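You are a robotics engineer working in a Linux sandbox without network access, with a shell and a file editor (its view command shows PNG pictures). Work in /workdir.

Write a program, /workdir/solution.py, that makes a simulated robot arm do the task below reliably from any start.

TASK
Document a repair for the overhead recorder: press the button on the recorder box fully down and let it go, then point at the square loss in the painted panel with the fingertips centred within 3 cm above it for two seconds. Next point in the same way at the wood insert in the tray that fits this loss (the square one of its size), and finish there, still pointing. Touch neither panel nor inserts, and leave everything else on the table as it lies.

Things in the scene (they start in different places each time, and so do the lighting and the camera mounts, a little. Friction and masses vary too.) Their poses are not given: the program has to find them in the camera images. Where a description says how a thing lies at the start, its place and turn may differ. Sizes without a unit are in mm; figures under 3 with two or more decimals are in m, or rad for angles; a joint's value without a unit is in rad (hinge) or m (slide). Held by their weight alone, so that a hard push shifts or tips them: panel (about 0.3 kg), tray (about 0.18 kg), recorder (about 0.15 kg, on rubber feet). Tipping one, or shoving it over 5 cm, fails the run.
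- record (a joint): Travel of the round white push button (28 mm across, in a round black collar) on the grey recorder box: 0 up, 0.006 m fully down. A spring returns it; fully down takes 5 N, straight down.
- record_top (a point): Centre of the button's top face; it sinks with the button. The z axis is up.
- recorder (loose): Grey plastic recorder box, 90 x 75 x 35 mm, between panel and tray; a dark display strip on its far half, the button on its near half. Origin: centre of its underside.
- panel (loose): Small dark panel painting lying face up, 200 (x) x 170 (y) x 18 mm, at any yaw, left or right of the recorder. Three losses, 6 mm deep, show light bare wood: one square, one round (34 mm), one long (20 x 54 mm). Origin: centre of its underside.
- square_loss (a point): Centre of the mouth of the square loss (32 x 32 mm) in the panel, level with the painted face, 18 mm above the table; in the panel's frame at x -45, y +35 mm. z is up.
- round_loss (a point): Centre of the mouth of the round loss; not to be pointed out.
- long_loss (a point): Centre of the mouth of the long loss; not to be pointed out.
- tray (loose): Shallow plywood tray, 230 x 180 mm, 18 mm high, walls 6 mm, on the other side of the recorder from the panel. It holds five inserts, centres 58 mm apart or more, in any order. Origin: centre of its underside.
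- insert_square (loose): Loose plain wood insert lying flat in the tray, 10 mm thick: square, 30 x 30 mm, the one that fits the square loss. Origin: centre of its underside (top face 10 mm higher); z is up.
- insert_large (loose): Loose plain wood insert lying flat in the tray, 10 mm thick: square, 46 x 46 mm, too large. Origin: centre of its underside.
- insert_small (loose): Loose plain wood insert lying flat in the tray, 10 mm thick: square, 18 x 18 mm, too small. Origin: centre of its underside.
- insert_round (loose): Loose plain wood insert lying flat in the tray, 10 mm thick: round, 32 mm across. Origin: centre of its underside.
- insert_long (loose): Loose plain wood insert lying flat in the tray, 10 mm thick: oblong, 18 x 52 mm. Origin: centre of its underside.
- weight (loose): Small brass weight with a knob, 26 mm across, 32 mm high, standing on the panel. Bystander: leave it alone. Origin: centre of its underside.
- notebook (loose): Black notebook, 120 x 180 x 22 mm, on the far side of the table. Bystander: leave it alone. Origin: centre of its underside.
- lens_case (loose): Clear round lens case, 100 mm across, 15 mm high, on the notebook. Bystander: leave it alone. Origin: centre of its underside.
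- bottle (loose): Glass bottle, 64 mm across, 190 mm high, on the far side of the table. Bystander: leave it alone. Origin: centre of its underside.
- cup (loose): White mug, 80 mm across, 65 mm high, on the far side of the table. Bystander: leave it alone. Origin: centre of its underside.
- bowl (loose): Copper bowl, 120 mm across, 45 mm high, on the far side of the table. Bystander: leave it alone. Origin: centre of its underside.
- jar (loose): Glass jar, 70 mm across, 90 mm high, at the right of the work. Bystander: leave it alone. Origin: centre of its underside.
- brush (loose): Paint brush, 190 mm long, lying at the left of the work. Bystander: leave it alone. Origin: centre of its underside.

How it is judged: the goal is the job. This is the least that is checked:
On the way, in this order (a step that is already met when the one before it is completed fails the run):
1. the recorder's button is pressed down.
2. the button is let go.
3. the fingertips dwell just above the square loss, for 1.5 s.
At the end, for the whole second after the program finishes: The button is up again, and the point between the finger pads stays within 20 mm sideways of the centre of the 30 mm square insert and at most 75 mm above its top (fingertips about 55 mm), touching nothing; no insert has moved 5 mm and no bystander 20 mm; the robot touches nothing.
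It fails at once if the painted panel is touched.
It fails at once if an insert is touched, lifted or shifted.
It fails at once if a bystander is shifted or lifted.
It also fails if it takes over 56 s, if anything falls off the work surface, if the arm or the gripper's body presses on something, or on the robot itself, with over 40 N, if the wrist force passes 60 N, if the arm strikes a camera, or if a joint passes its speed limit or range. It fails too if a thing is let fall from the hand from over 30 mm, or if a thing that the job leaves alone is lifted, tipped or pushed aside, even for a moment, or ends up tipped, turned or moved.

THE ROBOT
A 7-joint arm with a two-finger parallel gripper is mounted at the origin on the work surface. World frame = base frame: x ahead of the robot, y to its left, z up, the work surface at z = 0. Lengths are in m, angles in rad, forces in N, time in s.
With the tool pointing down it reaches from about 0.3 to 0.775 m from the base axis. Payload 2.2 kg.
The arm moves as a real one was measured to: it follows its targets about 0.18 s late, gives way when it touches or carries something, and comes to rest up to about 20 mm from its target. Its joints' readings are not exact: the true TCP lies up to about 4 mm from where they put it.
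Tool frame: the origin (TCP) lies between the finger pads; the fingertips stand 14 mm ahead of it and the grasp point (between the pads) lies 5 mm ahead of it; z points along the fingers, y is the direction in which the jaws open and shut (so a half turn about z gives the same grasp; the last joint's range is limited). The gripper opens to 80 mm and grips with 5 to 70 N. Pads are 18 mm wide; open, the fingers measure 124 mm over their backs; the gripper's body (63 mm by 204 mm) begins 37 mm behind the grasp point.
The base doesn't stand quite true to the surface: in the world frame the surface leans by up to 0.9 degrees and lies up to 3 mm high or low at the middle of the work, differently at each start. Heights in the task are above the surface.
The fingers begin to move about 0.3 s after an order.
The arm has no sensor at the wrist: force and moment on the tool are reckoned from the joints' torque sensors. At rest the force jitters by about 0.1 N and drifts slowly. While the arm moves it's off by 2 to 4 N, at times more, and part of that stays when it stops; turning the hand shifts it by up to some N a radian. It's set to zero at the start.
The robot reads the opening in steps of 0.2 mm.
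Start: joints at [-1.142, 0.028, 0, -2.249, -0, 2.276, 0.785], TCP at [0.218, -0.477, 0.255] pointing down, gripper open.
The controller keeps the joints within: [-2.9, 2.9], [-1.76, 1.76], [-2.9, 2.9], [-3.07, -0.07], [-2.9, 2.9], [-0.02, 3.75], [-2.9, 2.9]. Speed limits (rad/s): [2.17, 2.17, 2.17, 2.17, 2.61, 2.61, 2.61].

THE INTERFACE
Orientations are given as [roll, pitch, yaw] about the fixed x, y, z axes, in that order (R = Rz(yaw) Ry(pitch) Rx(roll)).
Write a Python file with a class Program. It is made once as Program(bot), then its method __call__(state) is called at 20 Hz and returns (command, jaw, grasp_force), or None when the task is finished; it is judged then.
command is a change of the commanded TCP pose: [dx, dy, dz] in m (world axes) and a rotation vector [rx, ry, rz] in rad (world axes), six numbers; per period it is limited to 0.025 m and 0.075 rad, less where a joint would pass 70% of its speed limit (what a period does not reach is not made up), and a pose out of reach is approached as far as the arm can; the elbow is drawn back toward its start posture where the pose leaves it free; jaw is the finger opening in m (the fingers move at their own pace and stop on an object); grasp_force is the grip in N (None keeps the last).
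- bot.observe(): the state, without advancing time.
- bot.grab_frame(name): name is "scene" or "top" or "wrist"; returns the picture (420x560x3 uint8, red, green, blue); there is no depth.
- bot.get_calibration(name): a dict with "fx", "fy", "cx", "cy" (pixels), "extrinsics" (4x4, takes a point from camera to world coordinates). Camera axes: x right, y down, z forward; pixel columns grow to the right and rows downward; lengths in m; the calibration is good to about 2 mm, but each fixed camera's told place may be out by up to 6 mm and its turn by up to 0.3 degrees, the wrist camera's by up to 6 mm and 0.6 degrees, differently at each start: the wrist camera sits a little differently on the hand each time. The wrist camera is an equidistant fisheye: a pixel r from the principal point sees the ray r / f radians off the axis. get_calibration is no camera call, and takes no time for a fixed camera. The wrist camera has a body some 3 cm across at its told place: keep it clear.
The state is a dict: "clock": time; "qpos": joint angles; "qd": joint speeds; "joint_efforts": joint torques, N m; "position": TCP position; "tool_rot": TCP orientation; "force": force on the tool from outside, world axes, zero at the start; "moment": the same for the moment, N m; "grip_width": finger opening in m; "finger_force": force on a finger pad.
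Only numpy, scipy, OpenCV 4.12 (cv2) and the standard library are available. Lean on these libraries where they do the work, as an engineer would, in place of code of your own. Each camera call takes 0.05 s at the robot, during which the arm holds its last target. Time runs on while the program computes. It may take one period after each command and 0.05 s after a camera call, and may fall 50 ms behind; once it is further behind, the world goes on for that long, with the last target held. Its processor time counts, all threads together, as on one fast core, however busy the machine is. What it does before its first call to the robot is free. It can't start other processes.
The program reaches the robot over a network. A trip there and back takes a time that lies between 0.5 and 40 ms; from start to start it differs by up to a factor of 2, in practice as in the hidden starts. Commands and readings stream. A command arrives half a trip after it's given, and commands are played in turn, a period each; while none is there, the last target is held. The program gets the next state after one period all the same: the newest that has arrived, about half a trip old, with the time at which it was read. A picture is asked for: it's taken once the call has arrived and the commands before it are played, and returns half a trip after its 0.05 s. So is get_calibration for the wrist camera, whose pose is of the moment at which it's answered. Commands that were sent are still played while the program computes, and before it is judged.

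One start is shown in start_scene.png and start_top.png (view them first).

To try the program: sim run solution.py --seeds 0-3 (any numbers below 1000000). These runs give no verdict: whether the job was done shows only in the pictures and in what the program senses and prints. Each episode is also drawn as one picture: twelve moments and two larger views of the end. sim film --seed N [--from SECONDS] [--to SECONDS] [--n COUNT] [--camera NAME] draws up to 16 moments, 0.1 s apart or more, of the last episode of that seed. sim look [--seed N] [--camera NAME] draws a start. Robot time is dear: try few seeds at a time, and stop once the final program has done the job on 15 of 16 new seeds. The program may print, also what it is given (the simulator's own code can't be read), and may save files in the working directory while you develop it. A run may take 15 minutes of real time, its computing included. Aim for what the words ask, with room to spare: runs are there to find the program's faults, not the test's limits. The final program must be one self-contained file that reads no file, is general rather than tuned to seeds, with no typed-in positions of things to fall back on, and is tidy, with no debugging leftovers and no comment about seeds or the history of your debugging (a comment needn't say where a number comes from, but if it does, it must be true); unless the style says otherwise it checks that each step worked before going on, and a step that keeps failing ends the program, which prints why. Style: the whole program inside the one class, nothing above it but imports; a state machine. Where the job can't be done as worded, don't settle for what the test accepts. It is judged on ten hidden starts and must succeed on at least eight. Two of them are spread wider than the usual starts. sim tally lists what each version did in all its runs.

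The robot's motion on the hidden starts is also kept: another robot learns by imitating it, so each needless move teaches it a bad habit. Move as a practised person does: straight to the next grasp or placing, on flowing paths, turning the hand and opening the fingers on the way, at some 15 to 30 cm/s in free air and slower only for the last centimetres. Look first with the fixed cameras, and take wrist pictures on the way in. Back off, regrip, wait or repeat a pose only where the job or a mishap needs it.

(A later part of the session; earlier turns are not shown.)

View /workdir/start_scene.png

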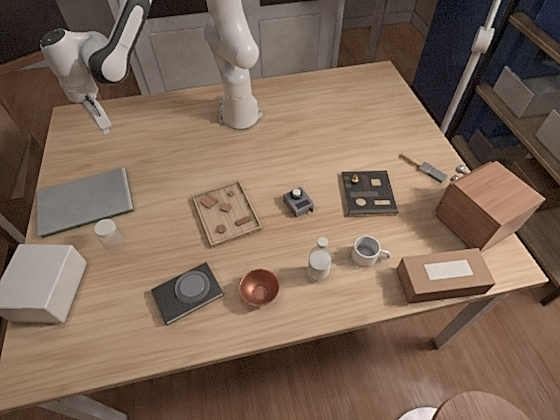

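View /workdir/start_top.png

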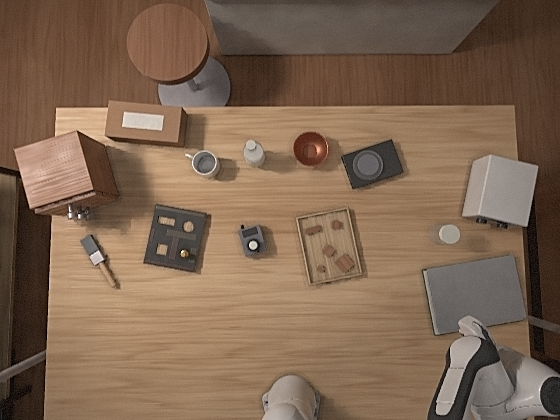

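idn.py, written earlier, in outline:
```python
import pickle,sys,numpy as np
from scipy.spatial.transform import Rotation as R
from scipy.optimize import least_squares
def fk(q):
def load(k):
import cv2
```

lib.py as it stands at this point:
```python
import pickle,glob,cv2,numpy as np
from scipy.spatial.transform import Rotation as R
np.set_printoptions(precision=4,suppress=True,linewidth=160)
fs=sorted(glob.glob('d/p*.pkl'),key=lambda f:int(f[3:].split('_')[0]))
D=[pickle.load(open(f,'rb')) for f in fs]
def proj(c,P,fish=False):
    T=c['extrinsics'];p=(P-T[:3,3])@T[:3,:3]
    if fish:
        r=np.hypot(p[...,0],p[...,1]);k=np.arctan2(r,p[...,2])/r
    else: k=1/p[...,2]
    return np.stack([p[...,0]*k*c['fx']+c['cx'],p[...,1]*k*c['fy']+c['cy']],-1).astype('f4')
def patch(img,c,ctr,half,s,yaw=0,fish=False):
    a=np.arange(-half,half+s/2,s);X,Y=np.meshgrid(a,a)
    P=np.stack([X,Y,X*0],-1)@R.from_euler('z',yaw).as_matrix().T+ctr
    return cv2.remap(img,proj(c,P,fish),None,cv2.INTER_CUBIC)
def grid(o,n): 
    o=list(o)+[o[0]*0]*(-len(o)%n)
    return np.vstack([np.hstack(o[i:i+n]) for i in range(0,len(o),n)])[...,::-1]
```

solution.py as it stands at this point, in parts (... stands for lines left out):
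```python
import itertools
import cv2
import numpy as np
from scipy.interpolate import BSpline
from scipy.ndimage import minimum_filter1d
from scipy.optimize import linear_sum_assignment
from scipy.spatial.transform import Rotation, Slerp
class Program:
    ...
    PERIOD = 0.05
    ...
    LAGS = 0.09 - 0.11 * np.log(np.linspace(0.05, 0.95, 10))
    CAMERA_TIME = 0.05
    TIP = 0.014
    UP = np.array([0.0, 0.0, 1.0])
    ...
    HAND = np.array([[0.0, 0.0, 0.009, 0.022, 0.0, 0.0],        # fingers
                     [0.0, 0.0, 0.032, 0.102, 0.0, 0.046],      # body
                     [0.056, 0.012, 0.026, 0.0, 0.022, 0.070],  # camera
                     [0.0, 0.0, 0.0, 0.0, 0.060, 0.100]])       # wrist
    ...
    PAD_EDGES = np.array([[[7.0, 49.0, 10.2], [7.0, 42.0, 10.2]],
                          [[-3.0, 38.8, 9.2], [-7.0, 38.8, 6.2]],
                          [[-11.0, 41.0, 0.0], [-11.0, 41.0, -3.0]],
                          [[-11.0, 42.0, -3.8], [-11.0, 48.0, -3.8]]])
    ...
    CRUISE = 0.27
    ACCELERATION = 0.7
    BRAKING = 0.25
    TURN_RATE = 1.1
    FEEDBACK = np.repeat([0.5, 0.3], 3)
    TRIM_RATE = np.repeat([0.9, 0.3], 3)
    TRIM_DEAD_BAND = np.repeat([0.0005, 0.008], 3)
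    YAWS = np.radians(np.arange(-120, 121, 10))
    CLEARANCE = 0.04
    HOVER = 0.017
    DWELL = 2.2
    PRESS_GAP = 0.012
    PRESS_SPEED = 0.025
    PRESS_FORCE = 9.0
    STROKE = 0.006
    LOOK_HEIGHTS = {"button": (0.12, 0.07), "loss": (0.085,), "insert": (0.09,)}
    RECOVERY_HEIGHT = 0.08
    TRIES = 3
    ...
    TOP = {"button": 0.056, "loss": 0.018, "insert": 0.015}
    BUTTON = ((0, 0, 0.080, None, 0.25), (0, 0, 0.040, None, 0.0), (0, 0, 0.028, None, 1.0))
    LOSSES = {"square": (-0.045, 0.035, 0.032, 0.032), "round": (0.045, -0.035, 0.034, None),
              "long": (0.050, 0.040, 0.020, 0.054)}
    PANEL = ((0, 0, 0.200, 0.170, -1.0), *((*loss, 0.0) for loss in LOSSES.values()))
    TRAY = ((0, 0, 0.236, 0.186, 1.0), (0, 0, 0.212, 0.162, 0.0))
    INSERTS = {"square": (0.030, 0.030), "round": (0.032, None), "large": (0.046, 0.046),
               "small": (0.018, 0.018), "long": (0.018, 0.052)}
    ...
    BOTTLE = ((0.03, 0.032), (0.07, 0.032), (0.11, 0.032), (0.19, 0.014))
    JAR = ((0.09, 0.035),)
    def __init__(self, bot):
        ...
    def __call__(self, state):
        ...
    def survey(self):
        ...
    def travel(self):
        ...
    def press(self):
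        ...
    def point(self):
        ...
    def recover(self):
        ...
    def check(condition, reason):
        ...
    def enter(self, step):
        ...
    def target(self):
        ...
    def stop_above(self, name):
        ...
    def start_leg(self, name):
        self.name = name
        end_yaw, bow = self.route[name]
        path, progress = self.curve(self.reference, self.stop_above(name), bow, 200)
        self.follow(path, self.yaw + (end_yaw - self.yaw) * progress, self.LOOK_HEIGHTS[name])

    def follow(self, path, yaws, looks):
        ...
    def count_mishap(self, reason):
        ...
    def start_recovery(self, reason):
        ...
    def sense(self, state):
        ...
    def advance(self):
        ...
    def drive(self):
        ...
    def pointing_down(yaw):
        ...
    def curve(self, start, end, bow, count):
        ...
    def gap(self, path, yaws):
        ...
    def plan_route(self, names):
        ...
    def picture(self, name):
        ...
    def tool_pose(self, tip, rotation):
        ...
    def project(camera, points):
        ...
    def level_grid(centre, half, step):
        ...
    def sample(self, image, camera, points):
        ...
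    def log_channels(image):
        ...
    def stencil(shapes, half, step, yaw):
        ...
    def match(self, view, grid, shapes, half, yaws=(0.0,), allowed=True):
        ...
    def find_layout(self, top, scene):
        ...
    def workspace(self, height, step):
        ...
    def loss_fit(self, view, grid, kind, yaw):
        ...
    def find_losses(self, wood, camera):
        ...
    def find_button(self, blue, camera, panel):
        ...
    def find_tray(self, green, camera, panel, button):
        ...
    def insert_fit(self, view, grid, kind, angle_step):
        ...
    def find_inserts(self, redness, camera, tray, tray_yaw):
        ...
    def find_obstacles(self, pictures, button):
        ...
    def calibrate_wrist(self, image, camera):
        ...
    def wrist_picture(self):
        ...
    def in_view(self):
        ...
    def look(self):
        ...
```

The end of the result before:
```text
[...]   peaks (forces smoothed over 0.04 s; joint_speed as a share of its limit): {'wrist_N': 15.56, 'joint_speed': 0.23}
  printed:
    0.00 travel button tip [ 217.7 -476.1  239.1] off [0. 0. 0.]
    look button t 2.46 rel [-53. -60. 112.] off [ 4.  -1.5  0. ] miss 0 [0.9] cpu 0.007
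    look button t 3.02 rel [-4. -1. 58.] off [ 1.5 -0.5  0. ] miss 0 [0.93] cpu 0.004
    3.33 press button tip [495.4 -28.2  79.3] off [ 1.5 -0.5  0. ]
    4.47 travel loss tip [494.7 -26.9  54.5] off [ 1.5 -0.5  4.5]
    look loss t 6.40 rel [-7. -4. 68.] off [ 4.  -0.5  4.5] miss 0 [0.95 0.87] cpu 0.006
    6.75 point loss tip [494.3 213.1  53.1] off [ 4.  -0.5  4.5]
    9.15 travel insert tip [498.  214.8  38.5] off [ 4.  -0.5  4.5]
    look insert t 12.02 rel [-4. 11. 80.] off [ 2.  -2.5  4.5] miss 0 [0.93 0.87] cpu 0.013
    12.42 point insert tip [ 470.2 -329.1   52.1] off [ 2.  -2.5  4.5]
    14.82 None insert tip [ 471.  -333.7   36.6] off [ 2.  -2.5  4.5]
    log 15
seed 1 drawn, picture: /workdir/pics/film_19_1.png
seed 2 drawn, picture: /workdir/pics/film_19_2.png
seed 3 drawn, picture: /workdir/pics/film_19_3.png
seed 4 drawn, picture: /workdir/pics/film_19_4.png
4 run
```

```bash
cd /workdir; cat > tr.py <<'E'
from idn import *
import sys
from lib import grid,proj
P=[];o=[]
for k in sys.argv[1:]:
    L=pickle.load(open('L/%s.pkl'%k,'rb'));rows=L['rows'];t=np.array([r['t'] for r in rows]);T=np.linspace(0,18,720)
    e=np.array([r['tip']-r['target'] for r in rows])*1e3;F=np.array([r['st']['force'][2] for r in rows])
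    P.append((k,[np.interp(T,t,a).clip(-12,40) for a in (*e.T,F)]))
    for p in L['pics']:
        im=p['img'].copy();u=proj(p['cam'],p['after'],True);cv2.circle(im,(int(u[0]+.5),int(u[1]+.5)),2,(0,255,0),-1);o.append(im[60:380,100:430])
plot(T,P,H=260);cv2.imwrite('w.png',grid(o,6 if len(o)%6==0 else 4))
E
python3 tr.py 15 16 17 18
```

View /workdir/o.png

View /workdir/w.png

View /workdir/pics/film_19_3.png

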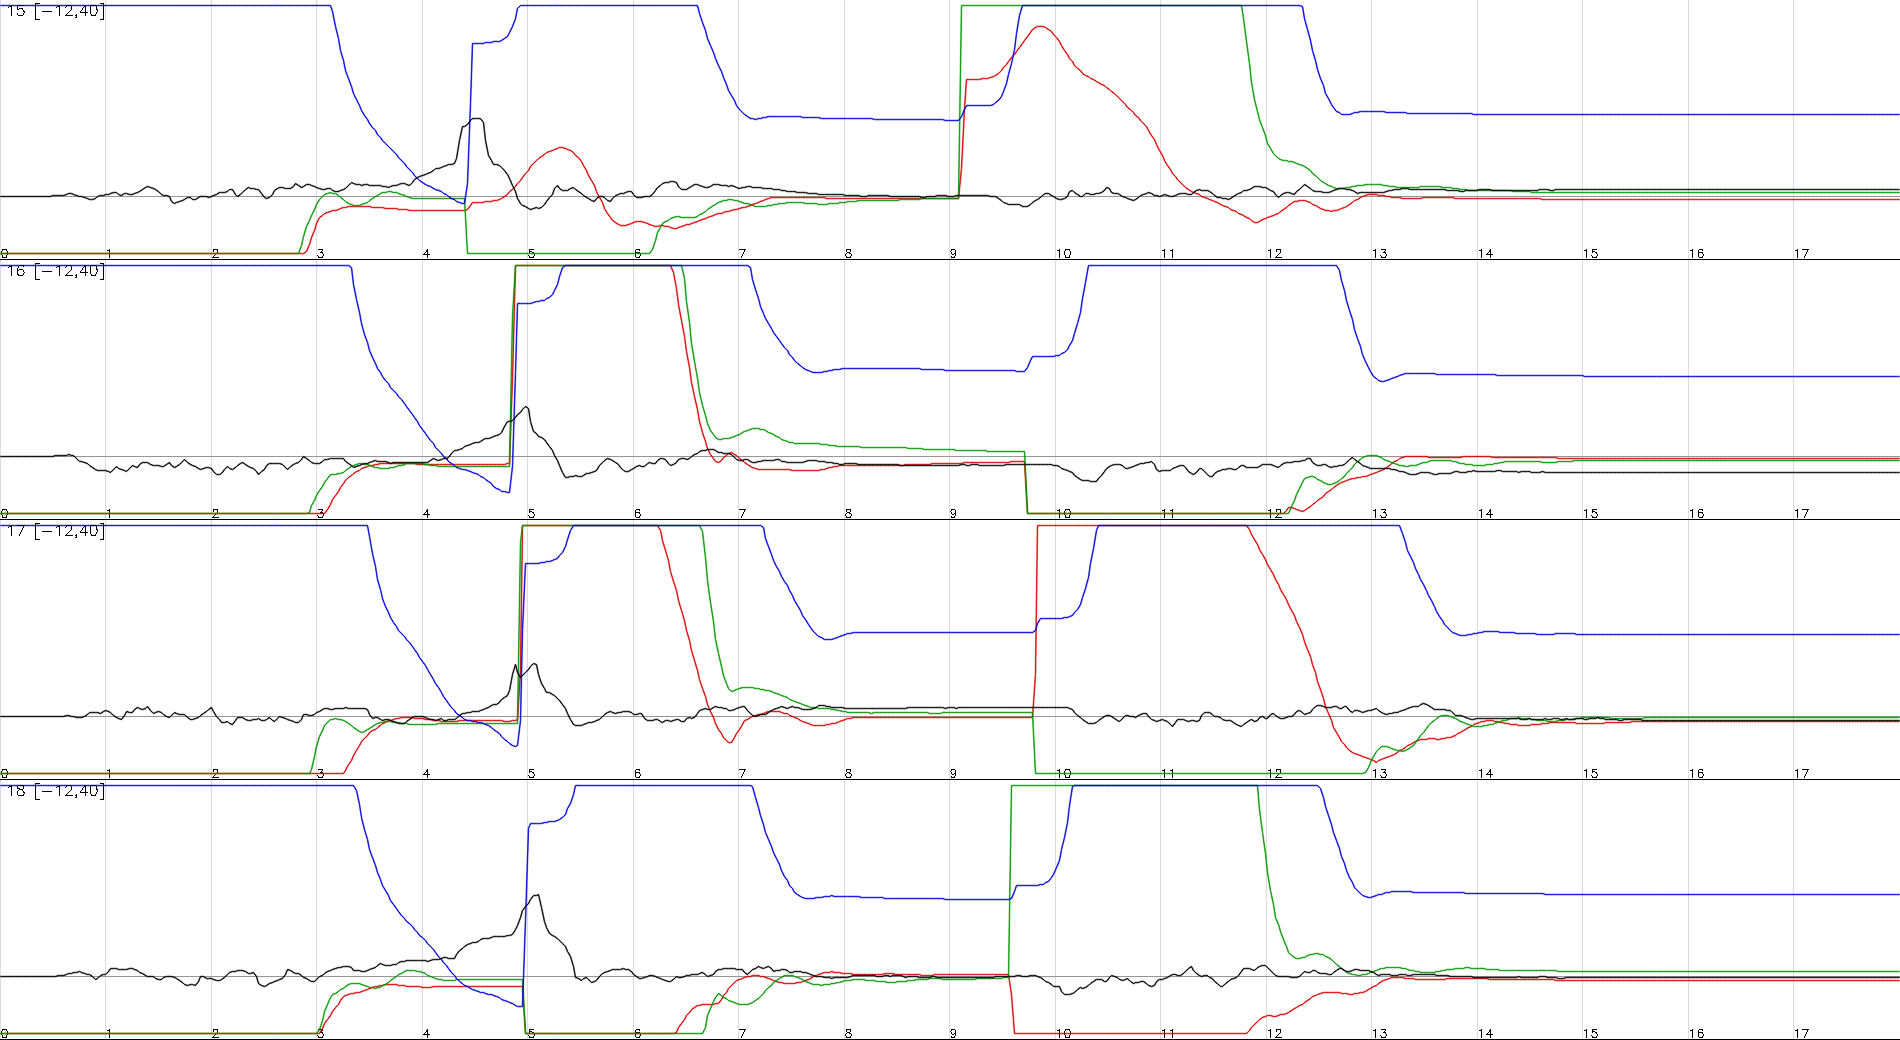

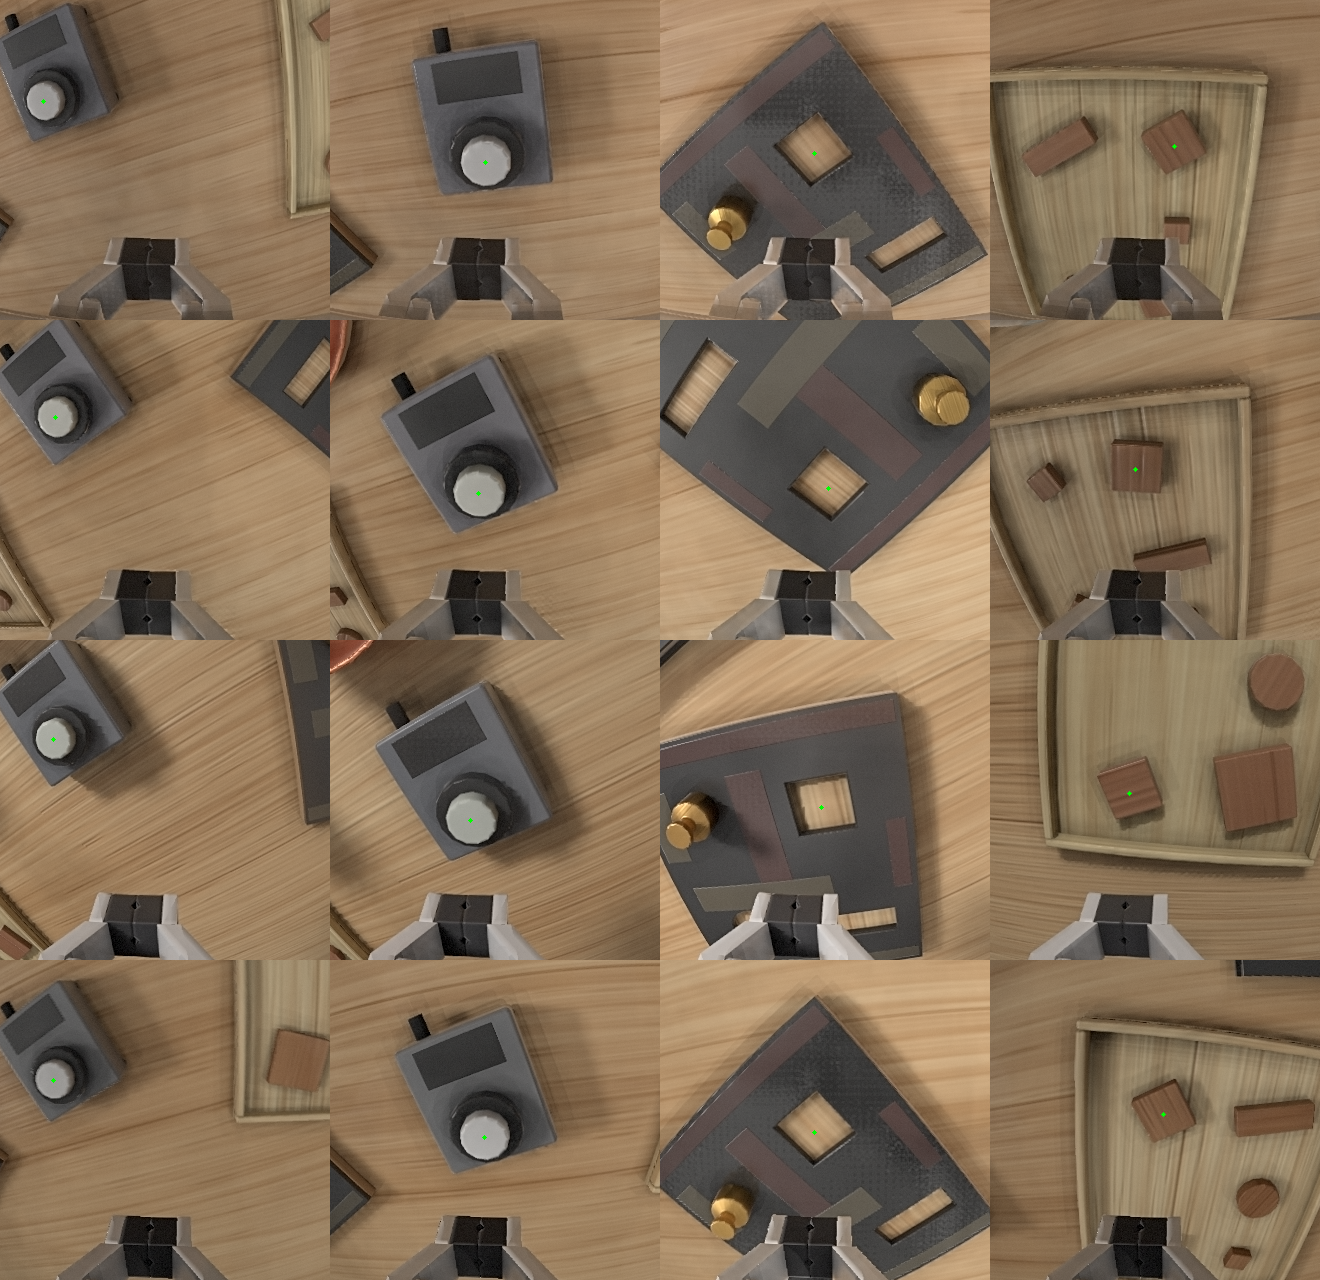

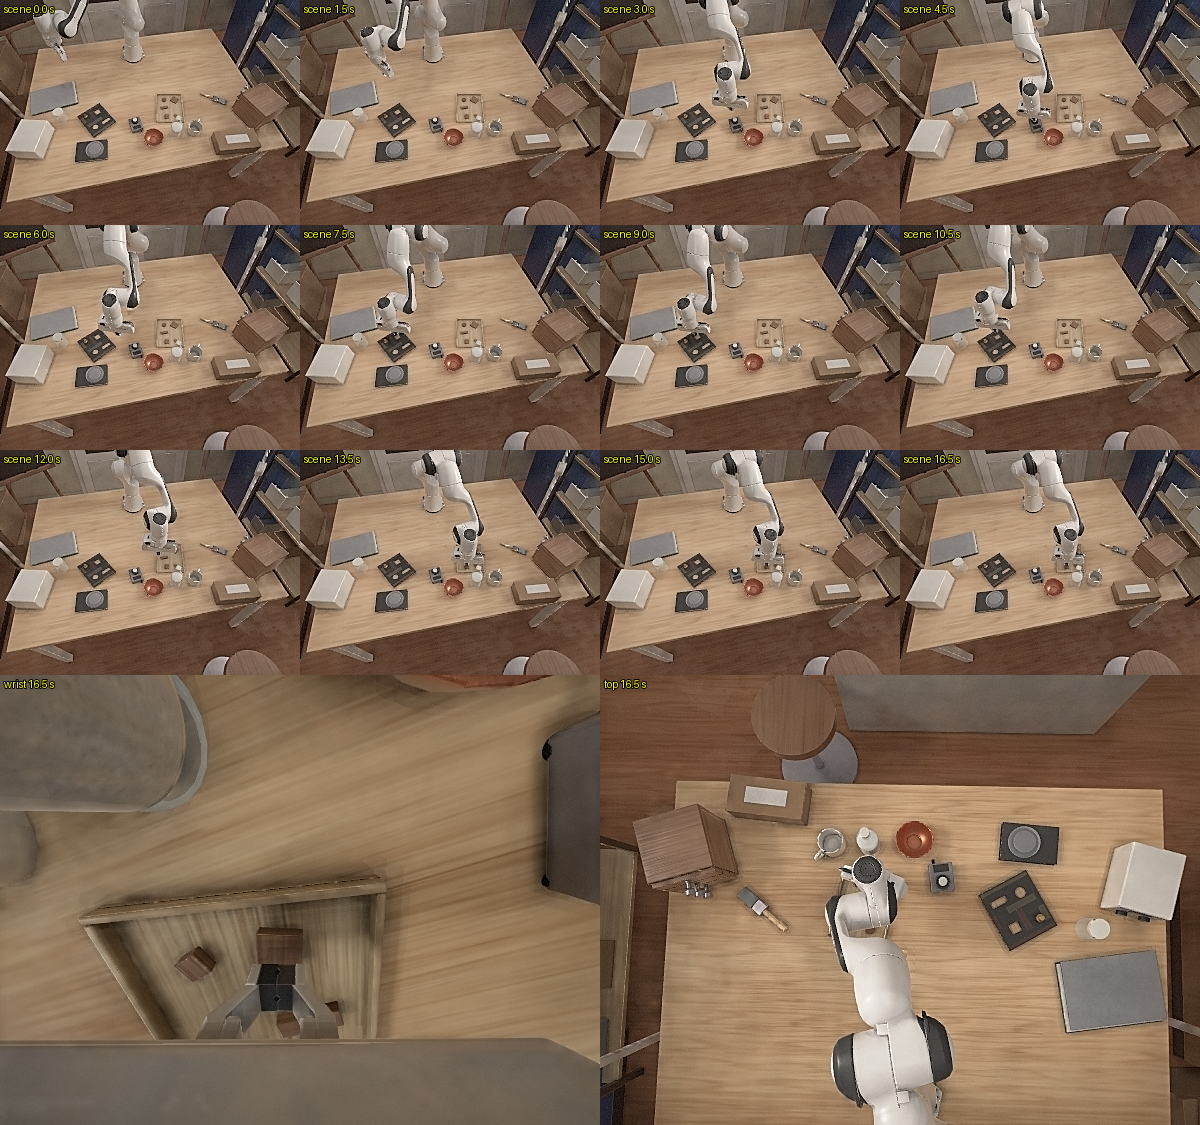

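```bash
cd /workdir; python3 - <<'E'
s=open('solution.py').read()
a="""        self.follow(path, self.yaw + (end_yaw - self.yaw) * progress, self.LOOK_HEIGHTS[name])
"""
assert a in s
s=s.replace(a,"""        yaws = self.yaw + (end_yaw - self.yaw) * progress
        self.check(self.gap(path, yaws) > 0, f"a bystander blocks the way to the {name}")
        self.follow(path, yaws, self.LOOK_HEIGHTS[name])
""")
open('solution.py','w').write(s)
t=open('tail.txt').read()
t=t.replace("        r=super().__call__(st)\n","""        r=super().__call__(st)
        if s.step==s.point and s.clock-s.steady_since>2.0 and s.name not in s.__dict__.setdefault('dw',{}):
            s.dw[s.name]=dict(img=s.bot.grab_frame('wrist'),cam=dict(s.wrist,extrinsics=s.tool_pose(s.tip,s.rotation)@s.wrist['extrinsics']),tip=s.tip,target=s.target(),top=s.bot.grab_frame('top'),scene=s.bot.grab_frame('scene'))
""").replace("pics=s.pics,","pics=s.pics,dw=getattr(s,'dw',{}),first=s.first,")
open('tail.txt','w').write(t)
open('inj.txt','w').write('''

Base2=Program
class Program(Base2):
    def find_layout(s,*a):
        super().find_layout(*a)
        for n in s.lookalikes: s.places[n],s.lookalikes[n]=s.lookalikes[n],s.places[n]
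    def press(s):
        if not s.mishaps['button']: s.start_recovery('injected')
        else: super().press()
''')
E
cat solution.py tail.txt > dbg.py; cat dbg.py inj.txt > inj.py; sim run inj.py --seeds 10-10; sim run dbg.py --seeds 20-23
cat > ver.py <<'E'
from lib import *
import sys
from solution import Program
p=Program(None);o=[];df=[]
def ncc(a,b):a=a-a.mean();b=b-b.mean();return (a*b).sum()/np.sqrt((a*a).sum()*(b*b).sum())
for k in sys.argv[1:]:
    L=pickle.load(open('L/%s.pkl'%k,'rb'));out=[]
    for n,d in L['dw'].items():
        x=[q for q in L['pics'] if q['name']==n][-1];best=[]
        # plane sweep between the approach picture and the dwell picture
        for dz in np.arange(-.022,.014,.0005):
            g=p.level_grid(d['target']+[0,0,dz],.11,.001);u=p.project(d['cam'],g);v=p.project(x['cam'],g)
            ok=(u[...,1]<285)&(v[...,1]<285)&(u>5).all(-1)&(v>5).all(-1)&(u[...,0]<555)&(v[...,0]<555)
            if n=='loss':
                c=(L['places']['loss']*0+1);ok&=np.linalg.norm((g-d['target'])[...,:2],axis=-1)<.048
                f=lambda im:np.log(np.float32(im[...,0])+25)
            else:
                f=lambda im:np.log(np.float32(im[...,0])+25)-np.log(np.float32(im[...,1])+25)
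            A,B=p.sample(f(d['img']),d['cam'],g),p.sample(f(x['img']),x['cam'],g)
            if n=='loss':A,B=[a-cv2.GaussianBlur(a,(0,0),4) for a in(A,B)]
            else:ok&=np.linalg.norm((g-d['target'])[...,:2],axis=-1)<.075
            m=cv2.matchTemplate(cv2.copyMakeBorder(B,3,3,3,3,1),A,cv2.TM_CCOEFF_NORMED,mask=np.uint8(ok)).max()
            best.append((m,dz))
        m,dz=max(best);dz+=.005 if n=='insert' else 0
        e=(d['tip']-d['target'])*1e3
        out.append('%s: plane %+.1f (ncc %.2f) hover %.1f lateral %.1f'%(n,dz*1e3,m,e[2]-dz*1e3,np.hypot(*e[:2])))
        im=d['img'].copy();T=d['tip'].copy();T[2]=d['target'][2];u=proj(d['cam'],T,True);cv2.circle(im,(int(u[0]+.5),int(u[1]+.5)),2,(0,255,0),-1);o.append(im[150:400,130:380])
    im,c=L['first']['top'];mv=[]
    for d in L['dw'].values():
        g=p.level_grid(L['places']['button'],.05,.0005);r=[p.match(p.sample(p.log_channels(i)[2],c,g),g,p.BUTTON,.026) for i in(im,d['top'])]
        if r[1][0]>.7:mv.append(round(float(np.linalg.norm(r[0][1]-r[1][1])*1e3),1))
    print(k,*out,'recorder moved',mv,sep=' | ')
    if 'insert' in L['dw']:
        df.append(np.hstack([(128+2*(np.int16(L['dw']['insert'][n])-L['first'][n][0])).clip(0,255).astype('u1')[s] for n,s in(('top',np.s_[100:320,110:480]),('scene',np.s_[120:340,80:450]))]))
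cv2.imwrite('w.png',grid(o,8));cv2.imwrite('o.png',grid(df,2))
E
python3 ver.py 19 20 21 22 23
```

View /workdir/w.png

View /workdir/o.png

```text
seed 10: ran (21.65 s, 0.12 s of it while the program computed)
  peaks (forces smoothed over 0.04 s; joint_speed as a share of its limit): {'wrist_N': 14.34, 'joint_speed': 0.48}
  printed:
    0.00 travel button tip [ 217.7 -476.1  239.1] off [0. 0. 0.]
    look button t 2.57 rel [-49. -46. 111.] off [ 2.  -4.5  0. ] miss 0 [0.85] cpu 0.007
    look button t 3.15 rel [-2. -1. 53.] off [ 0.  -2.5  0. ] miss 0 [0.88] cpu 0.010
    3.40 press button tip [547.5 -56.5  78.2] off [ 0.  -2.5  0. ]
    3.45 recover button tip [547.6 -56.8  75.5] off [ 0.  -2.5  0. ]
    look button t 4.48 rel [ 2.  1. 79.] off [ 0.5 -3.   0. ] miss 0 [0.88] cpu 0.005
    4.48 travel button tip [550.6 -55.8 135.1] off [ 0.5 -3.   0. ]
    5.18 press button tip [547.6 -55.4  87.3] off [ 0.5 -3.   0. ]
    6.48 travel loss tip [545.8 -56.   52.1] off [ 0.5 -3.   2.1]
    look loss t 8.42 rel [-115.  -32.   63.] off [ 0.5 -3.   2.1] miss 1 [0.88 0.94] cpu 0.022
    look loss t 9.95 rel [-2. -1. 68.] off [-0.5 -1.5  2.1] miss 0 [0.92 0.85] cpu 0.008
    10.35 point loss tip [671.1 205.9  53.6] off [-0.5 -1.5  2.1]
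    12.80 travel insert tip [673.6 207.3  35. ] off [-0.5 -1.5  2.1]
    look insert t 15.88 rel [55. 15. 75.] off [-0.5 -1.5  2.1] miss 1 [0.92 0.96] cpu 0.013
    look insert t 17.32 rel [-5.  3. 77.] off [ 0.5 -4.5  2.1] miss 0 [0.93 0.85] cpu 0.011
    17.67 point insert tip [ 517.6 -355.5   52.2] off [ 0.5 -4.5  2.1]
    20.32 None insert tip [ 523.3 -359.8   35.2] off [ 0.5 -4.5  2.1]
    log 19
seed 10 drawn, picture: /workdir/pics/film_20_10.png
1 run
seed 20: ran (17.03 s, 0.12 s of it while the program computed)
  peaks (forces smoothed over 0.04 s; joint_speed as a share of its limit): {'wrist_N': 15.35, 'joint_speed': 0.26}
  printed:
    0.00 travel button tip [ 217.7 -476.1  239.1] off [0. 0. 0.]
    look button t 2.93 rel [-42. -59. 108.] off [2. 0. 0.] miss 0 [0.85] cpu 0.005
    look button t 3.52 rel [-3. -2. 52.] off [0.5 2.5 0. ] miss 0 [0.89] cpu 0.006
    3.77 press button tip [529.5  75.8  77.1] off [0.5 2.5 0. ]
    5.07 travel loss tip [529.6  75.9  50.3] off [0.5 2.5 0.3]
    look loss t 7.20 rel [-2.  1. 62.] off [-1.5  6.5  0.3] miss 0 [0.93 0.86] cpu 0.004
    7.45 point loss tip [ 408.5 -180.9   48.1] off [-1.5  6.5  0.3]
    10.06 travel insert tip [ 412.9 -180.1   36.1] off [-1.5  6.5  0.3]
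    look insert t 12.84 rel [-9. -2. 74.] off [2.5 3.5 0.3] miss 0 [0.96 0.9 ] cpu 0.013
    13.19 point insert tip [411.2 322.1  47.9] off [2.5 3.5 0.3]
    15.70 None insert tip [415.4 323.4  30.3] off [2.5 3.5 0.3]
    log 21
seed 21: ran (16.95 s, 0.12 s of it while the program computed)
  peaks (forces smoothed over 0.04 s; joint_speed as a share of its limit): {'wrist_N': 14.21, 'joint_speed': 0.37}
  printed:
    0.00 travel button tip [ 217.7 -476.1  239.1] off [0. 0. 0.]
    look button t 2.89 rel [-38. -48. 108.] off [-3.5 -9.   0. ] miss 0 [0.8] cpu 0.005
    look button t 3.48 rel [-1. -3. 51.] off [-5.5 -6.5  0. ] miss 0 [0.86] cpu 0.004
    3.73 press button tip [536.   43.2  77.4] off [-5.5 -6.5  0. ]
    4.97 travel loss tip [535.7  43.5  53.1] off [-5.5 -6.5  3.1]
    look loss t 7.02 rel [-6.  0. 66.] off [-2.5 -9.5  3.1] miss 0 [0.93 0.86] cpu 0.006
    7.37 point loss tip [611.6 308.1  52.2] off [-2.5 -9.5  3.1]
    9.88 travel insert tip [614.7 307.7  36.1] off [-2.5 -9.5  3.1]
    look insert t 12.71 rel [-5.  2. 74.] off [-8.5 -7.5  3.1] miss 0 [0.93 0.87] cpu 0.015
    13.06 point insert tip [ 583.3 -203.    52.5] off [-8.5 -7.5  3.1]
    15.62 None insert tip [ 581.7 -203.    34.3] off [-8.5 -7.5  3.1]
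    log 20
seed 22: ran (16.93 s, 0.13 s of it while the program computed)
  peaks (forces smoothed over 0.04 s; joint_speed as a share of its limit): {'wrist_N': 14.6, 'joint_speed': 0.24}
  printed:
    0.00 travel button tip [ 217.7 -476.1  239.1] off [0. 0. 0.]
    look button t 2.88 rel [-55. -56. 109.] off [ 5.5 -4.   0. ] miss 0 [0.85] cpu 0.005
    look button t 3.50 rel [-2. -2. 49.] off [ 3.5 -1.   0. ] miss 0 [0.81] cpu 0.005
    3.75 press button tip [583.7  33.8  74.2] off [ 3.5 -1.   0. ]
    5.05 travel loss tip [583.3  33.7  49.3] off [ 3.5 -1.  -0.7]
    look loss t 7.08 rel [ 1.  1. 69.] off [-0.   1.5 -0.7] miss 0 [0.92 0.85] cpu 0.005
    7.38 point loss tip [ 458.5 -197.4   47.8] off [-0.   1.5 -0.7]
    9.97 travel insert tip [ 461.2 -199.    35.2] off [-0.   1.5 -0.7]
    look insert t 12.71 rel [-8. -4. 75.] off [ 2.   0.5 -0.7] miss 0 [0.91 0.84] cpu 0.013
    13.06 point insert tip [436.8 291.2  49.1] off [ 2.   0.5 -0.7]
    15.60 None insert tip [440.  294.1  29.8] off [ 2.   0.5 -0.7]
    log 23
seed 23: ran (16.09 s, 0.12 s of it while the program computed)
  peaks (forces smoothed over 0.04 s; joint_speed as a share of its limit): {'wrist_N': 14.98, 'joint_speed': 0.23}
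  printed:
    0.00 travel button tip [ 217.7 -476.1  239.1] off [0. 0. 0.]
    look button t 2.20 rel [-49. -58. 114.] off [0. 0. 0.] miss 0 [0.7] cpu 0.005
    look button t 2.83 rel [-5. -0. 51.] off [-1.   2.5  0. ] miss 0 [0.88] cpu 0.006
    3.17 press button tip [468.1 -92.1  74.7] off [-1.   2.5  0. ]
    4.38 travel loss tip [467.7 -90.   53.6] off [-1.   2.5  3.6]
    look loss t 6.44 rel [-6. -5. 71.] off [0.5 3.  3.6] miss 0 [0.94 0.86] cpu 0.008
    6.79 point loss tip [562.7 187.9  52.4] off [0.5 3.  3.6]
    9.20 travel insert tip [565.8 189.7  37.5] off [0.5 3.  3.6]
    look insert t 11.87 rel [-3.  6. 74.] off [-1.5  3.   3.6] miss 0 [0.91 0.84] cpu 0.012
    12.22 point insert tip [ 473.8 -273.1   50.8] off [-1.5  3.   3.6]
    14.78 None insert tip [ 474.5 -276.4   36.8] off [-1.5  3.   3.6]
    log 22
seed 20 drawn, picture: /workdir/pics/film_24_20.png
seed 21 drawn, picture: /workdir/pics/film_24_21.png
seed 22 drawn, picture: /workdir/pics/film_24_22.png
seed 23 drawn, picture: /workdir/pics/film_24_23.png
4 run
19 | loss: plane -2.5 (ncc 0.89) hover 17.5 lateral 2.3 | insert: plane -2.0 (ncc 0.98) hover 20.1 lateral 1.8 | recorder moved | [3.0, 2.5]
20 | loss: plane -2.5 (ncc 0.71) hover 17.6 lateral 1.5 | insert: plane +4.5 (ncc 0.96) hover 11.7 lateral 1.0 | recorder moved | [3.0, 3.0]
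21 | loss: plane -3.5 (ncc 0.82) hover 21.5 lateral 1.6 | insert: plane -3.0 (ncc 0.97) hover 18.1 lateral 0.3 | recorder moved | [3.6, 3.6]
22 | loss: plane -1.5 (ncc 0.75) hover 17.5 lateral 0.6 | insert: plane +1.0 (ncc 0.96) hover 17.3 lateral 1.5 | recorder moved | [2.2, 2.1]
23 | loss: plane -5.5 (ncc 0.84) hover 23.4 lateral 1.6 | insert: plane -3.0 (ncc 0.96) hover 18.5 lateral 0.5 | recorder moved | [3.2, 3.6]
```

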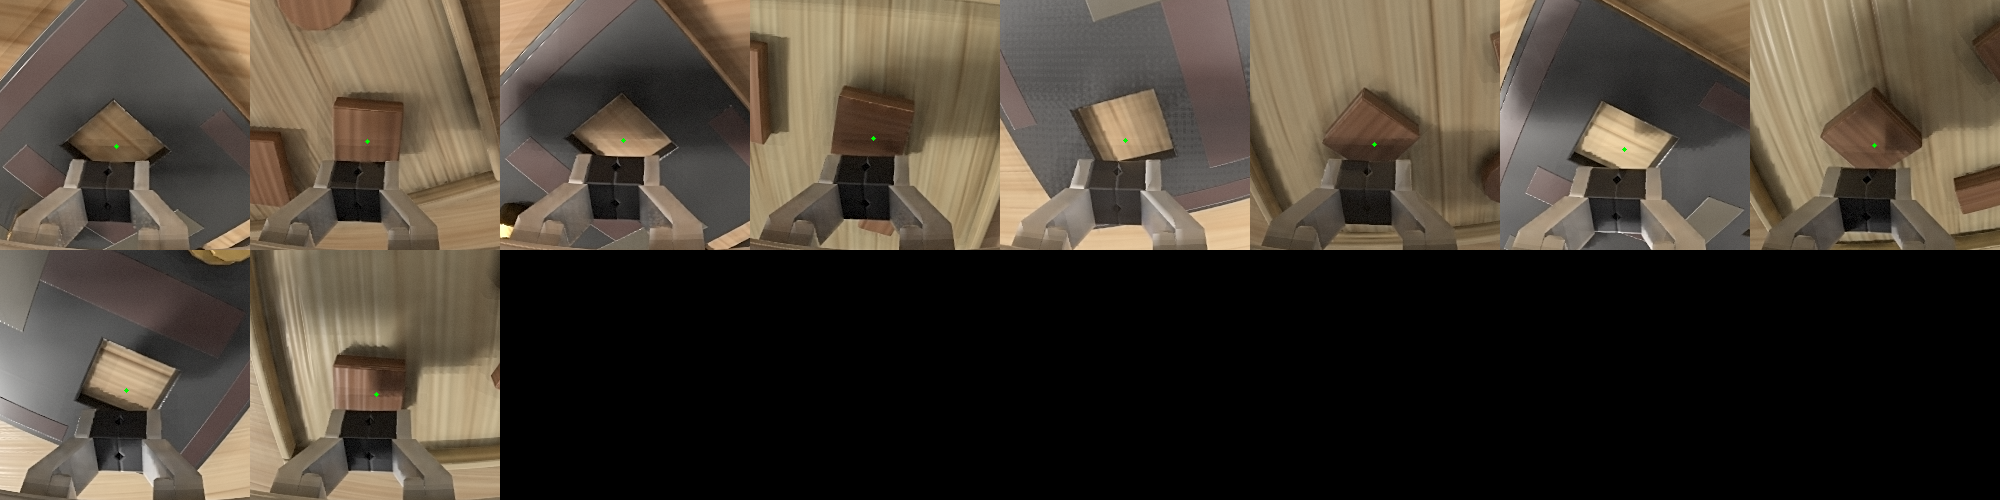

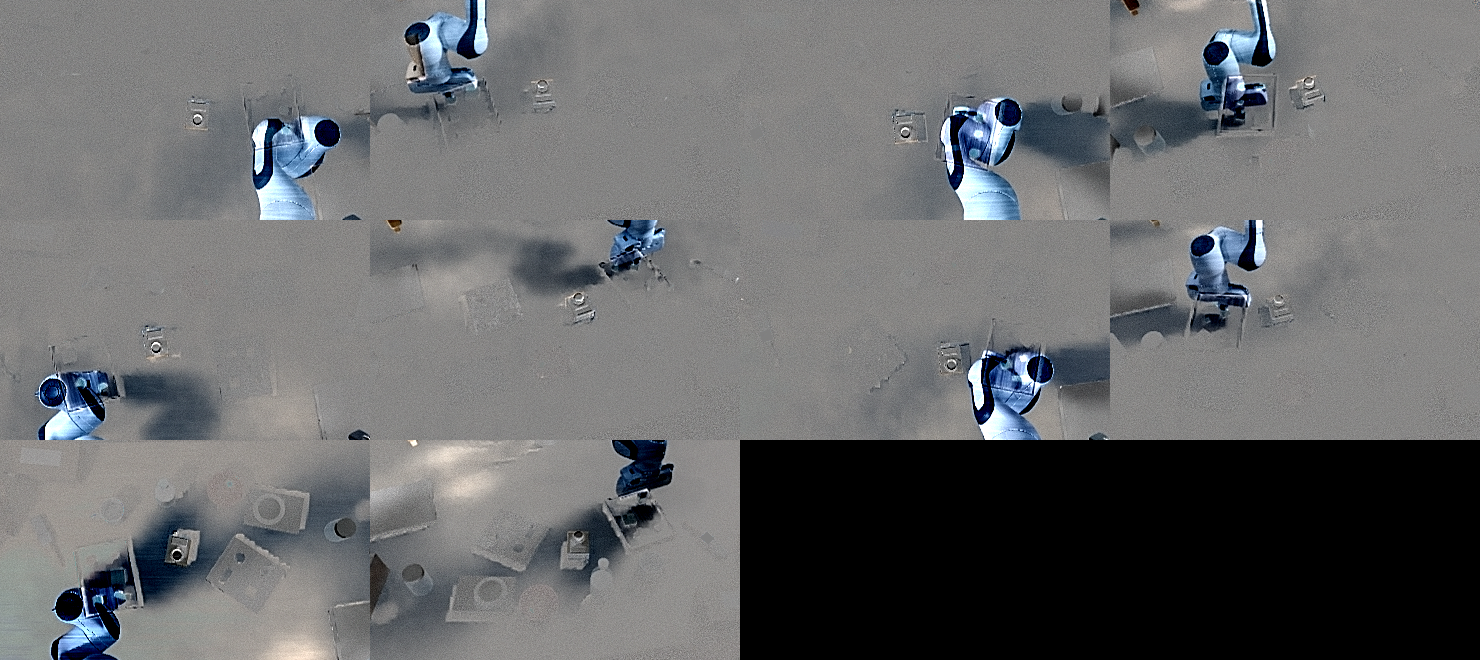

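```bash
cd /workdir; cat > rel.py <<'E'
from lib import *
import sys
from solution import Program
p=Program(None);np.set_printoptions(precision=1)
for k in sys.argv[1:]:
    L=pickle.load(open('L/%s.pkl'%k,'rb'));rows=L['rows'];im,c=L['first']['top']
    g=p.level_grid(L['places']['button'],.05,.0005);r=[p.match(p.sample(p.log_channels(i)[2],c,g),g,p.BUTTON,.026) for i in(im,L['dw']['loss']['top'])]
    i=[j for j,x in enumerate(rows) if x['step']=='press'][-1];print(k,(r[1][1]-r[0][1])*1e3)
    for x in rows[i-14:i+16]:print(x['step'],(x['tip']-rows[i]['tip'])*1e3,(x['cmd']-rows[i]['tip'])*1e3,x['st']['force'],(x['st']['qpos']-rows[i]['st']['qpos'])*1e3)
E
python3 rel.py 21 23
```

```text
21 [3.5 1.  0. ]
press [-0.2  1.2 10.6] [8.  2.9 2.8] [-3.4 -4.   3.5] [-58.1 -21.   57.6  -2.5 -15.1 -27.2  -0. ]
press [-0.3  0.7  9. ] [8.  3.1 1.7] [-3.6 -3.4  3.9] [-53.8 -17.6  52.5  -2.3 -15.1 -23.6  -0. ]
press [-0.3  0.3  7.4] [8.  3.3 0.6] [-3.7 -3.6  4. ] [-49.7 -14.4  47.6  -1.9 -15.1 -20.4   0. ]
press [-0.3 -0.1  6.1] [ 8.   3.5 -0.6] [-4.6 -2.6  5. ] [-45.8 -11.4  43.1  -1.3 -15.1 -17.5  -0. ]
press [-0.2 -0.   5.1] [ 8.   3.5 -2. ] [-5.2 -3.7  5.5] [-41.7  -9.2  39.2  -0.7 -15.1 -15.6   0. ]
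press [-0.2 -0.   4.5] [ 8.   3.5 -3.6] [-5.2 -3.5  5.8] [-37.3  -8.   35.1  -0.4 -15.  -14.4   0. ]
press [-0.2 -0.   4.1] [ 8.   3.5 -5.3] [-5.1 -4.   5.9] [-32.8  -7.5  31.   -0.3 -14.5 -13.5   0. ]
press [-0.2 -0.   3.8] [ 8.   3.5 -7. ] [-5.3 -4.1  6.2] [-28.3  -7.2  26.9  -0.3 -13.2 -12.6   0. ]
press [-0.2 -0.   3.5] [ 8.   3.5 -8.7] [-5.5 -4.2  6.3] [-23.8  -6.8  22.7  -0.3 -11.5 -11.5   0. ]
press [-0.2 -0.   2.9] [ 8.   3.5 -9.7] [-5.7 -4.1  6.7] [-19.4  -5.9  18.5  -0.3  -9.5  -9.9   0. ]
press [-0.2 -0.   2.2] [  8.    3.5 -10.6] [-4.9 -3.9  7.2] [-15.1  -4.5  14.4  -0.3  -7.5  -7.6   0. ]
press [-0.2 -0.   1.3] [  8.    3.5 -11.4] [-4.9 -3.7  7.6] [-10.9  -2.6  10.4  -0.3  -5.6  -4.8   0. ]
press [-0.2  0.   0.3] [  8.    3.5 -12. ] [-5.1 -3.8  8.1] [-6.9 -0.6  6.4 -0.3 -3.8 -1.7  0. ]
press [-0.1 -0.  -0. ] [  7.9   3.5 -12.3] [-9.5 -4.3 15. ] [-3.3  0.1  2.9 -0.3 -2.  -0.  -0. ]
press [0. 0. 0.] [  7.9   3.5 -12.7] [-9.1 -4.4 15. ] [0. 0. 0. 0. 0. 0. 0.]
travel [ 0.   0.  -0.1] [ 7.9  3.5 -4.9] [-10.1  -4.8  17. ] [ 3.2 -0.  -2.9  0.2  2.  -0.  -0. ]
travel [ 0.   0.  -0.1] [ 7.9  3.5 -3.7] [-10.   -4.9  17. ] [ 6.4 -0.2 -5.7  0.2  4.1  0.   0. ]
travel [ 0.   0.  -0.1] [ 7.9  3.5 -0.7] [-10.   -4.9  17.3] [ 9.5 -0.4 -8.5  0.2  6.1 -0.  -0. ]
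travel [0.1 0.1 0.1] [7.9 3.4 5.2] [-9.2 -5.4 13.3] [ 12.2  -0.9 -10.9   0.2   8.7   0.   -0. ]
travel [0.3 0.1 0.2] [ 7.8  3.3 13.3] [-7.1 -4.9  9.2] [ 14.2  -1.1 -12.7   0.6  12.1  -0.    0. ]
travel [0.5 0.2 0.3] [ 7.5  2.8 23.4] [-6.7 -4.8  7.9] [ 16.   -1.1 -14.2   1.   15.6  -0.    0. ]
travel [0.8 0.3 0.5] [ 6.8  1.6 35.5] [-6.8 -4.9  7.4] [ 17.4  -1.1 -15.4   1.7  19.1   0.   -0.2]
travel [1.5 0.6 1.3] [ 5.5 -0.7 46.6] [-7.1 -4.6  5.8] [ 18.2  -2.1 -15.9   2.6  23.5   0.   -1.9]
travel [2.6 0.8 3.3] [ 3.5 -4.1 56.2] [-7.  -3.7  3.9] [ 18.7  -5.7 -15.9   3.   29.4  -0.6  -5.7]
travel [3.6 0.9 6.9] [ 0.8 -8.9 65.2] [-5.1 -3.1  0.1] [ 19.2 -13.2 -15.9   3.3  36.9  -5.7 -11.7]
travel [ 4.8  0.6 12.3] [ -2.6 -14.9  72.5] [-4.2 -2.3 -0.1] [ 19.5 -24.7 -15.9   3.8  45.8 -15.9 -19.6]
travel [ 5.9 -0.2 19.6] [ -6.6 -21.9  77.7] [-4.2 -1.8 -0.9] [ 19.5 -40.9 -16.    3.9  55.6 -31.3 -29. ]
travel [ 6.8 -1.2 28.5] [-11.2 -30.1  81.1] [-3.4 -1.4 -0.4] [ 19.5 -60.9 -16.3   3.9  65.9 -51.  -39.4]
travel [ 7.7 -3.  38.5] [-16.7 -39.9  83. ] [-3.7 -1.2 -1.8] [ 19.3 -83.6 -17.6   3.9  76.2 -73.3 -50.9]
travel [ 8.2 -5.9 49. ] [-23.  -51.4  83.7] [-4.5 -1.  -1.5] [  18.  -108.   -19.8    2.1   86.3  -95.   -63.9]
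23 [3. 1. 0.]
press [ 0.4  0.9 11.3] [7.5 2.5 4. ] [ 3.2 -0.9  3.3] [-51.1 -19.3  52.2  -0.6 -27.8 -27.6  -0. ]
press [0.2 0.5 9.4] [7.6 2.7 3.1] [ 3.4 -1.3  3.2] [-47.5 -15.8  47.8  -0.6 -27.2 -23.9  -0. ]
press [-0.1  0.1  7.6] [7.7 2.9 2.1] [ 3.4 -1.4  3.4] [-44.1 -12.6  43.6  -0.6 -25.7 -20.5  -0. ]
press [-0.2 -0.1  6.1] [7.8 3.  1. ] [ 3.5 -1.   4.2] [-40.7  -9.9  39.6  -0.6 -23.7 -17.4  -0. ]
press [-0.2 -0.1  5.2] [ 7.8  3.  -0.5] [ 2.6 -1.7  4.5] [-37.1  -8.2  36.1  -0.4 -21.2 -14.8  -0. ]
press [-0.2 -0.1  4.8] [ 7.8  3.  -2.1] [ 2.2 -1.4  4.7] [-33.3  -7.6  32.4  -0.3 -18.7 -13.8  -0. ]
press [-0.1 -0.1  4.6] [ 7.8  3.  -3.9] [ 1.8 -2.   5. ] [-29.4  -7.6  28.7  -0.3 -16.3 -13.3  -0. ]
press [-0.1 -0.1  4.4] [ 7.8  3.  -5.7] [ 1.7 -1.8  5. ] [-25.4  -7.6  24.9  -0.2 -14.  -13.    0. ]
press [-0.1 -0.1  4.2] [ 7.8  3.  -7.5] [ 1.6 -1.9  5.4] [-21.4  -7.4  21.1  -0.2 -11.7 -12.2  -0. ]
press [-0.1 -0.1  3.7] [ 7.8  3.  -9.1] [ 1.4 -1.7  5.8] [-17.4  -6.8  17.2  -0.2  -9.6 -11.   -0. ]
press [-0.2 -0.1  3. ] [  7.8   3.  -10.6] [ 1.3 -1.3  6. ] [-13.6  -5.6  13.5  -0.2  -7.6  -9.   -0. ]
press [-0.2 -0.1  2.1] [  7.8   3.  -11.4] [ 1.3 -1.4  6.4] [-9.9 -3.9  9.8 -0.2 -5.7 -6.5 -0. ]
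press [-0.2 -0.1  1. ] [  7.8   3.  -12.1] [ 1.3 -0.8  6.7] [-6.3 -2.   6.2 -0.2 -3.8 -3.6 -0. ]
press [-0.2 -0.  -0. ] [  7.8   3.  -12.2] [-1.1 -1.2 13.6] [-2.9  0.1  2.7 -0.1 -2.  -0.7 -0. ]
press [0. 0. 0.] [  7.7   2.9 -12.8] [-1.3 -1.7 11.2] [0. 0. 0. 0. 0. 0. 0.]
travel [ 0. -0. -0.] [ 7.7  2.9 -4.7] [-2.6 -1.4 13.3] [ 2.9 -0.  -2.7  0.2  2.1 -0.  -0. ]
travel [ 0.1 -0.  -0.1] [ 7.7  3.  -3.6] [-3.8 -1.6 15.3] [ 5.6 -0.  -5.3  0.4  4.1 -0.   0. ]
travel [ 0.1 -0.  -0.1] [ 7.7  3.  -0.6] [-4.  -1.4 15.9] [ 8.2 -0.1 -7.7  0.5  6.1 -0.  -0. ]
travel [0.2 0.  0.1] [7.6 2.9 5.3] [-2.2 -1.4 11. ] [ 10.6  -0.6 -10.    0.5   8.4  -0.    0. ]
travel [0.3 0.1 0.2] [ 7.5  2.8 13.5] [-0.7 -1.4  7.9] [ 12.6  -0.7 -11.8   0.9  11.4  -0.   -0.1]
travel [0.4 0.1 0.2] [ 7.3  2.5 23.6] [-0.9 -1.5  7.7] [ 14.5  -0.7 -13.7   1.2  14.5  -0.   -1. ]
travel [0.7 0.2 0.4] [ 6.6  1.3 35.7] [-0.6 -1.3  6.5] [ 16.2  -0.7 -15.2   1.9  17.9  -0.   -2.7]
travel [1.4 0.4 1.3] [ 5.2 -0.8 47. ] [-0.4 -1.1  5.2] [ 17.4  -1.8 -16.2   2.7  21.9  -0.   -5.4]
travel [2.5 0.6 3.4] [ 3.  -4.  56.6] [-0.3 -1.4  3.1] [ 18.1  -5.4 -16.6   3.1  26.7  -0.4  -8.9]
travel [3.7 0.8 7.2] [ 0.1 -8.6 65.6] [ 1.6 -0.1 -0.6] [ 18.6 -12.3 -16.6   3.4  32.2  -4.4 -13.4]
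travel [ 4.9  0.7 12.7] [ -3.6 -14.4  73. ] [ 1.9 -0.4 -1.1] [ 18.9 -22.8 -16.6   4.   38.6 -13.  -19.1]
travel [ 5.9  0.  20.1] [ -7.9 -21.1  78.3] [ 1.8 -1.2 -0.4] [ 18.9 -37.5 -16.8   4.1  45.5 -26.5 -25.8]
travel [ 6.8 -1.3 29.2] [-12.8 -28.8  81.6] [ 2.3 -0.7  0.1] [ 18.9 -55.8 -17.8   4.1  52.8 -44.2 -33.5]
travel [ 7.5 -3.5 39.4] [-18.6 -37.8  83.4] [ 2.  -1.6  0.4] [ 18.9 -76.5 -20.2   4.   60.2 -64.4 -42.4]
travel [ 7.8 -6.7 49.9] [-25.3 -48.5  84.1] [ 3.1 -0.4  0.6] [ 18.4 -98.7 -23.9   2.4  67.8 -84.1 -53.1]
```

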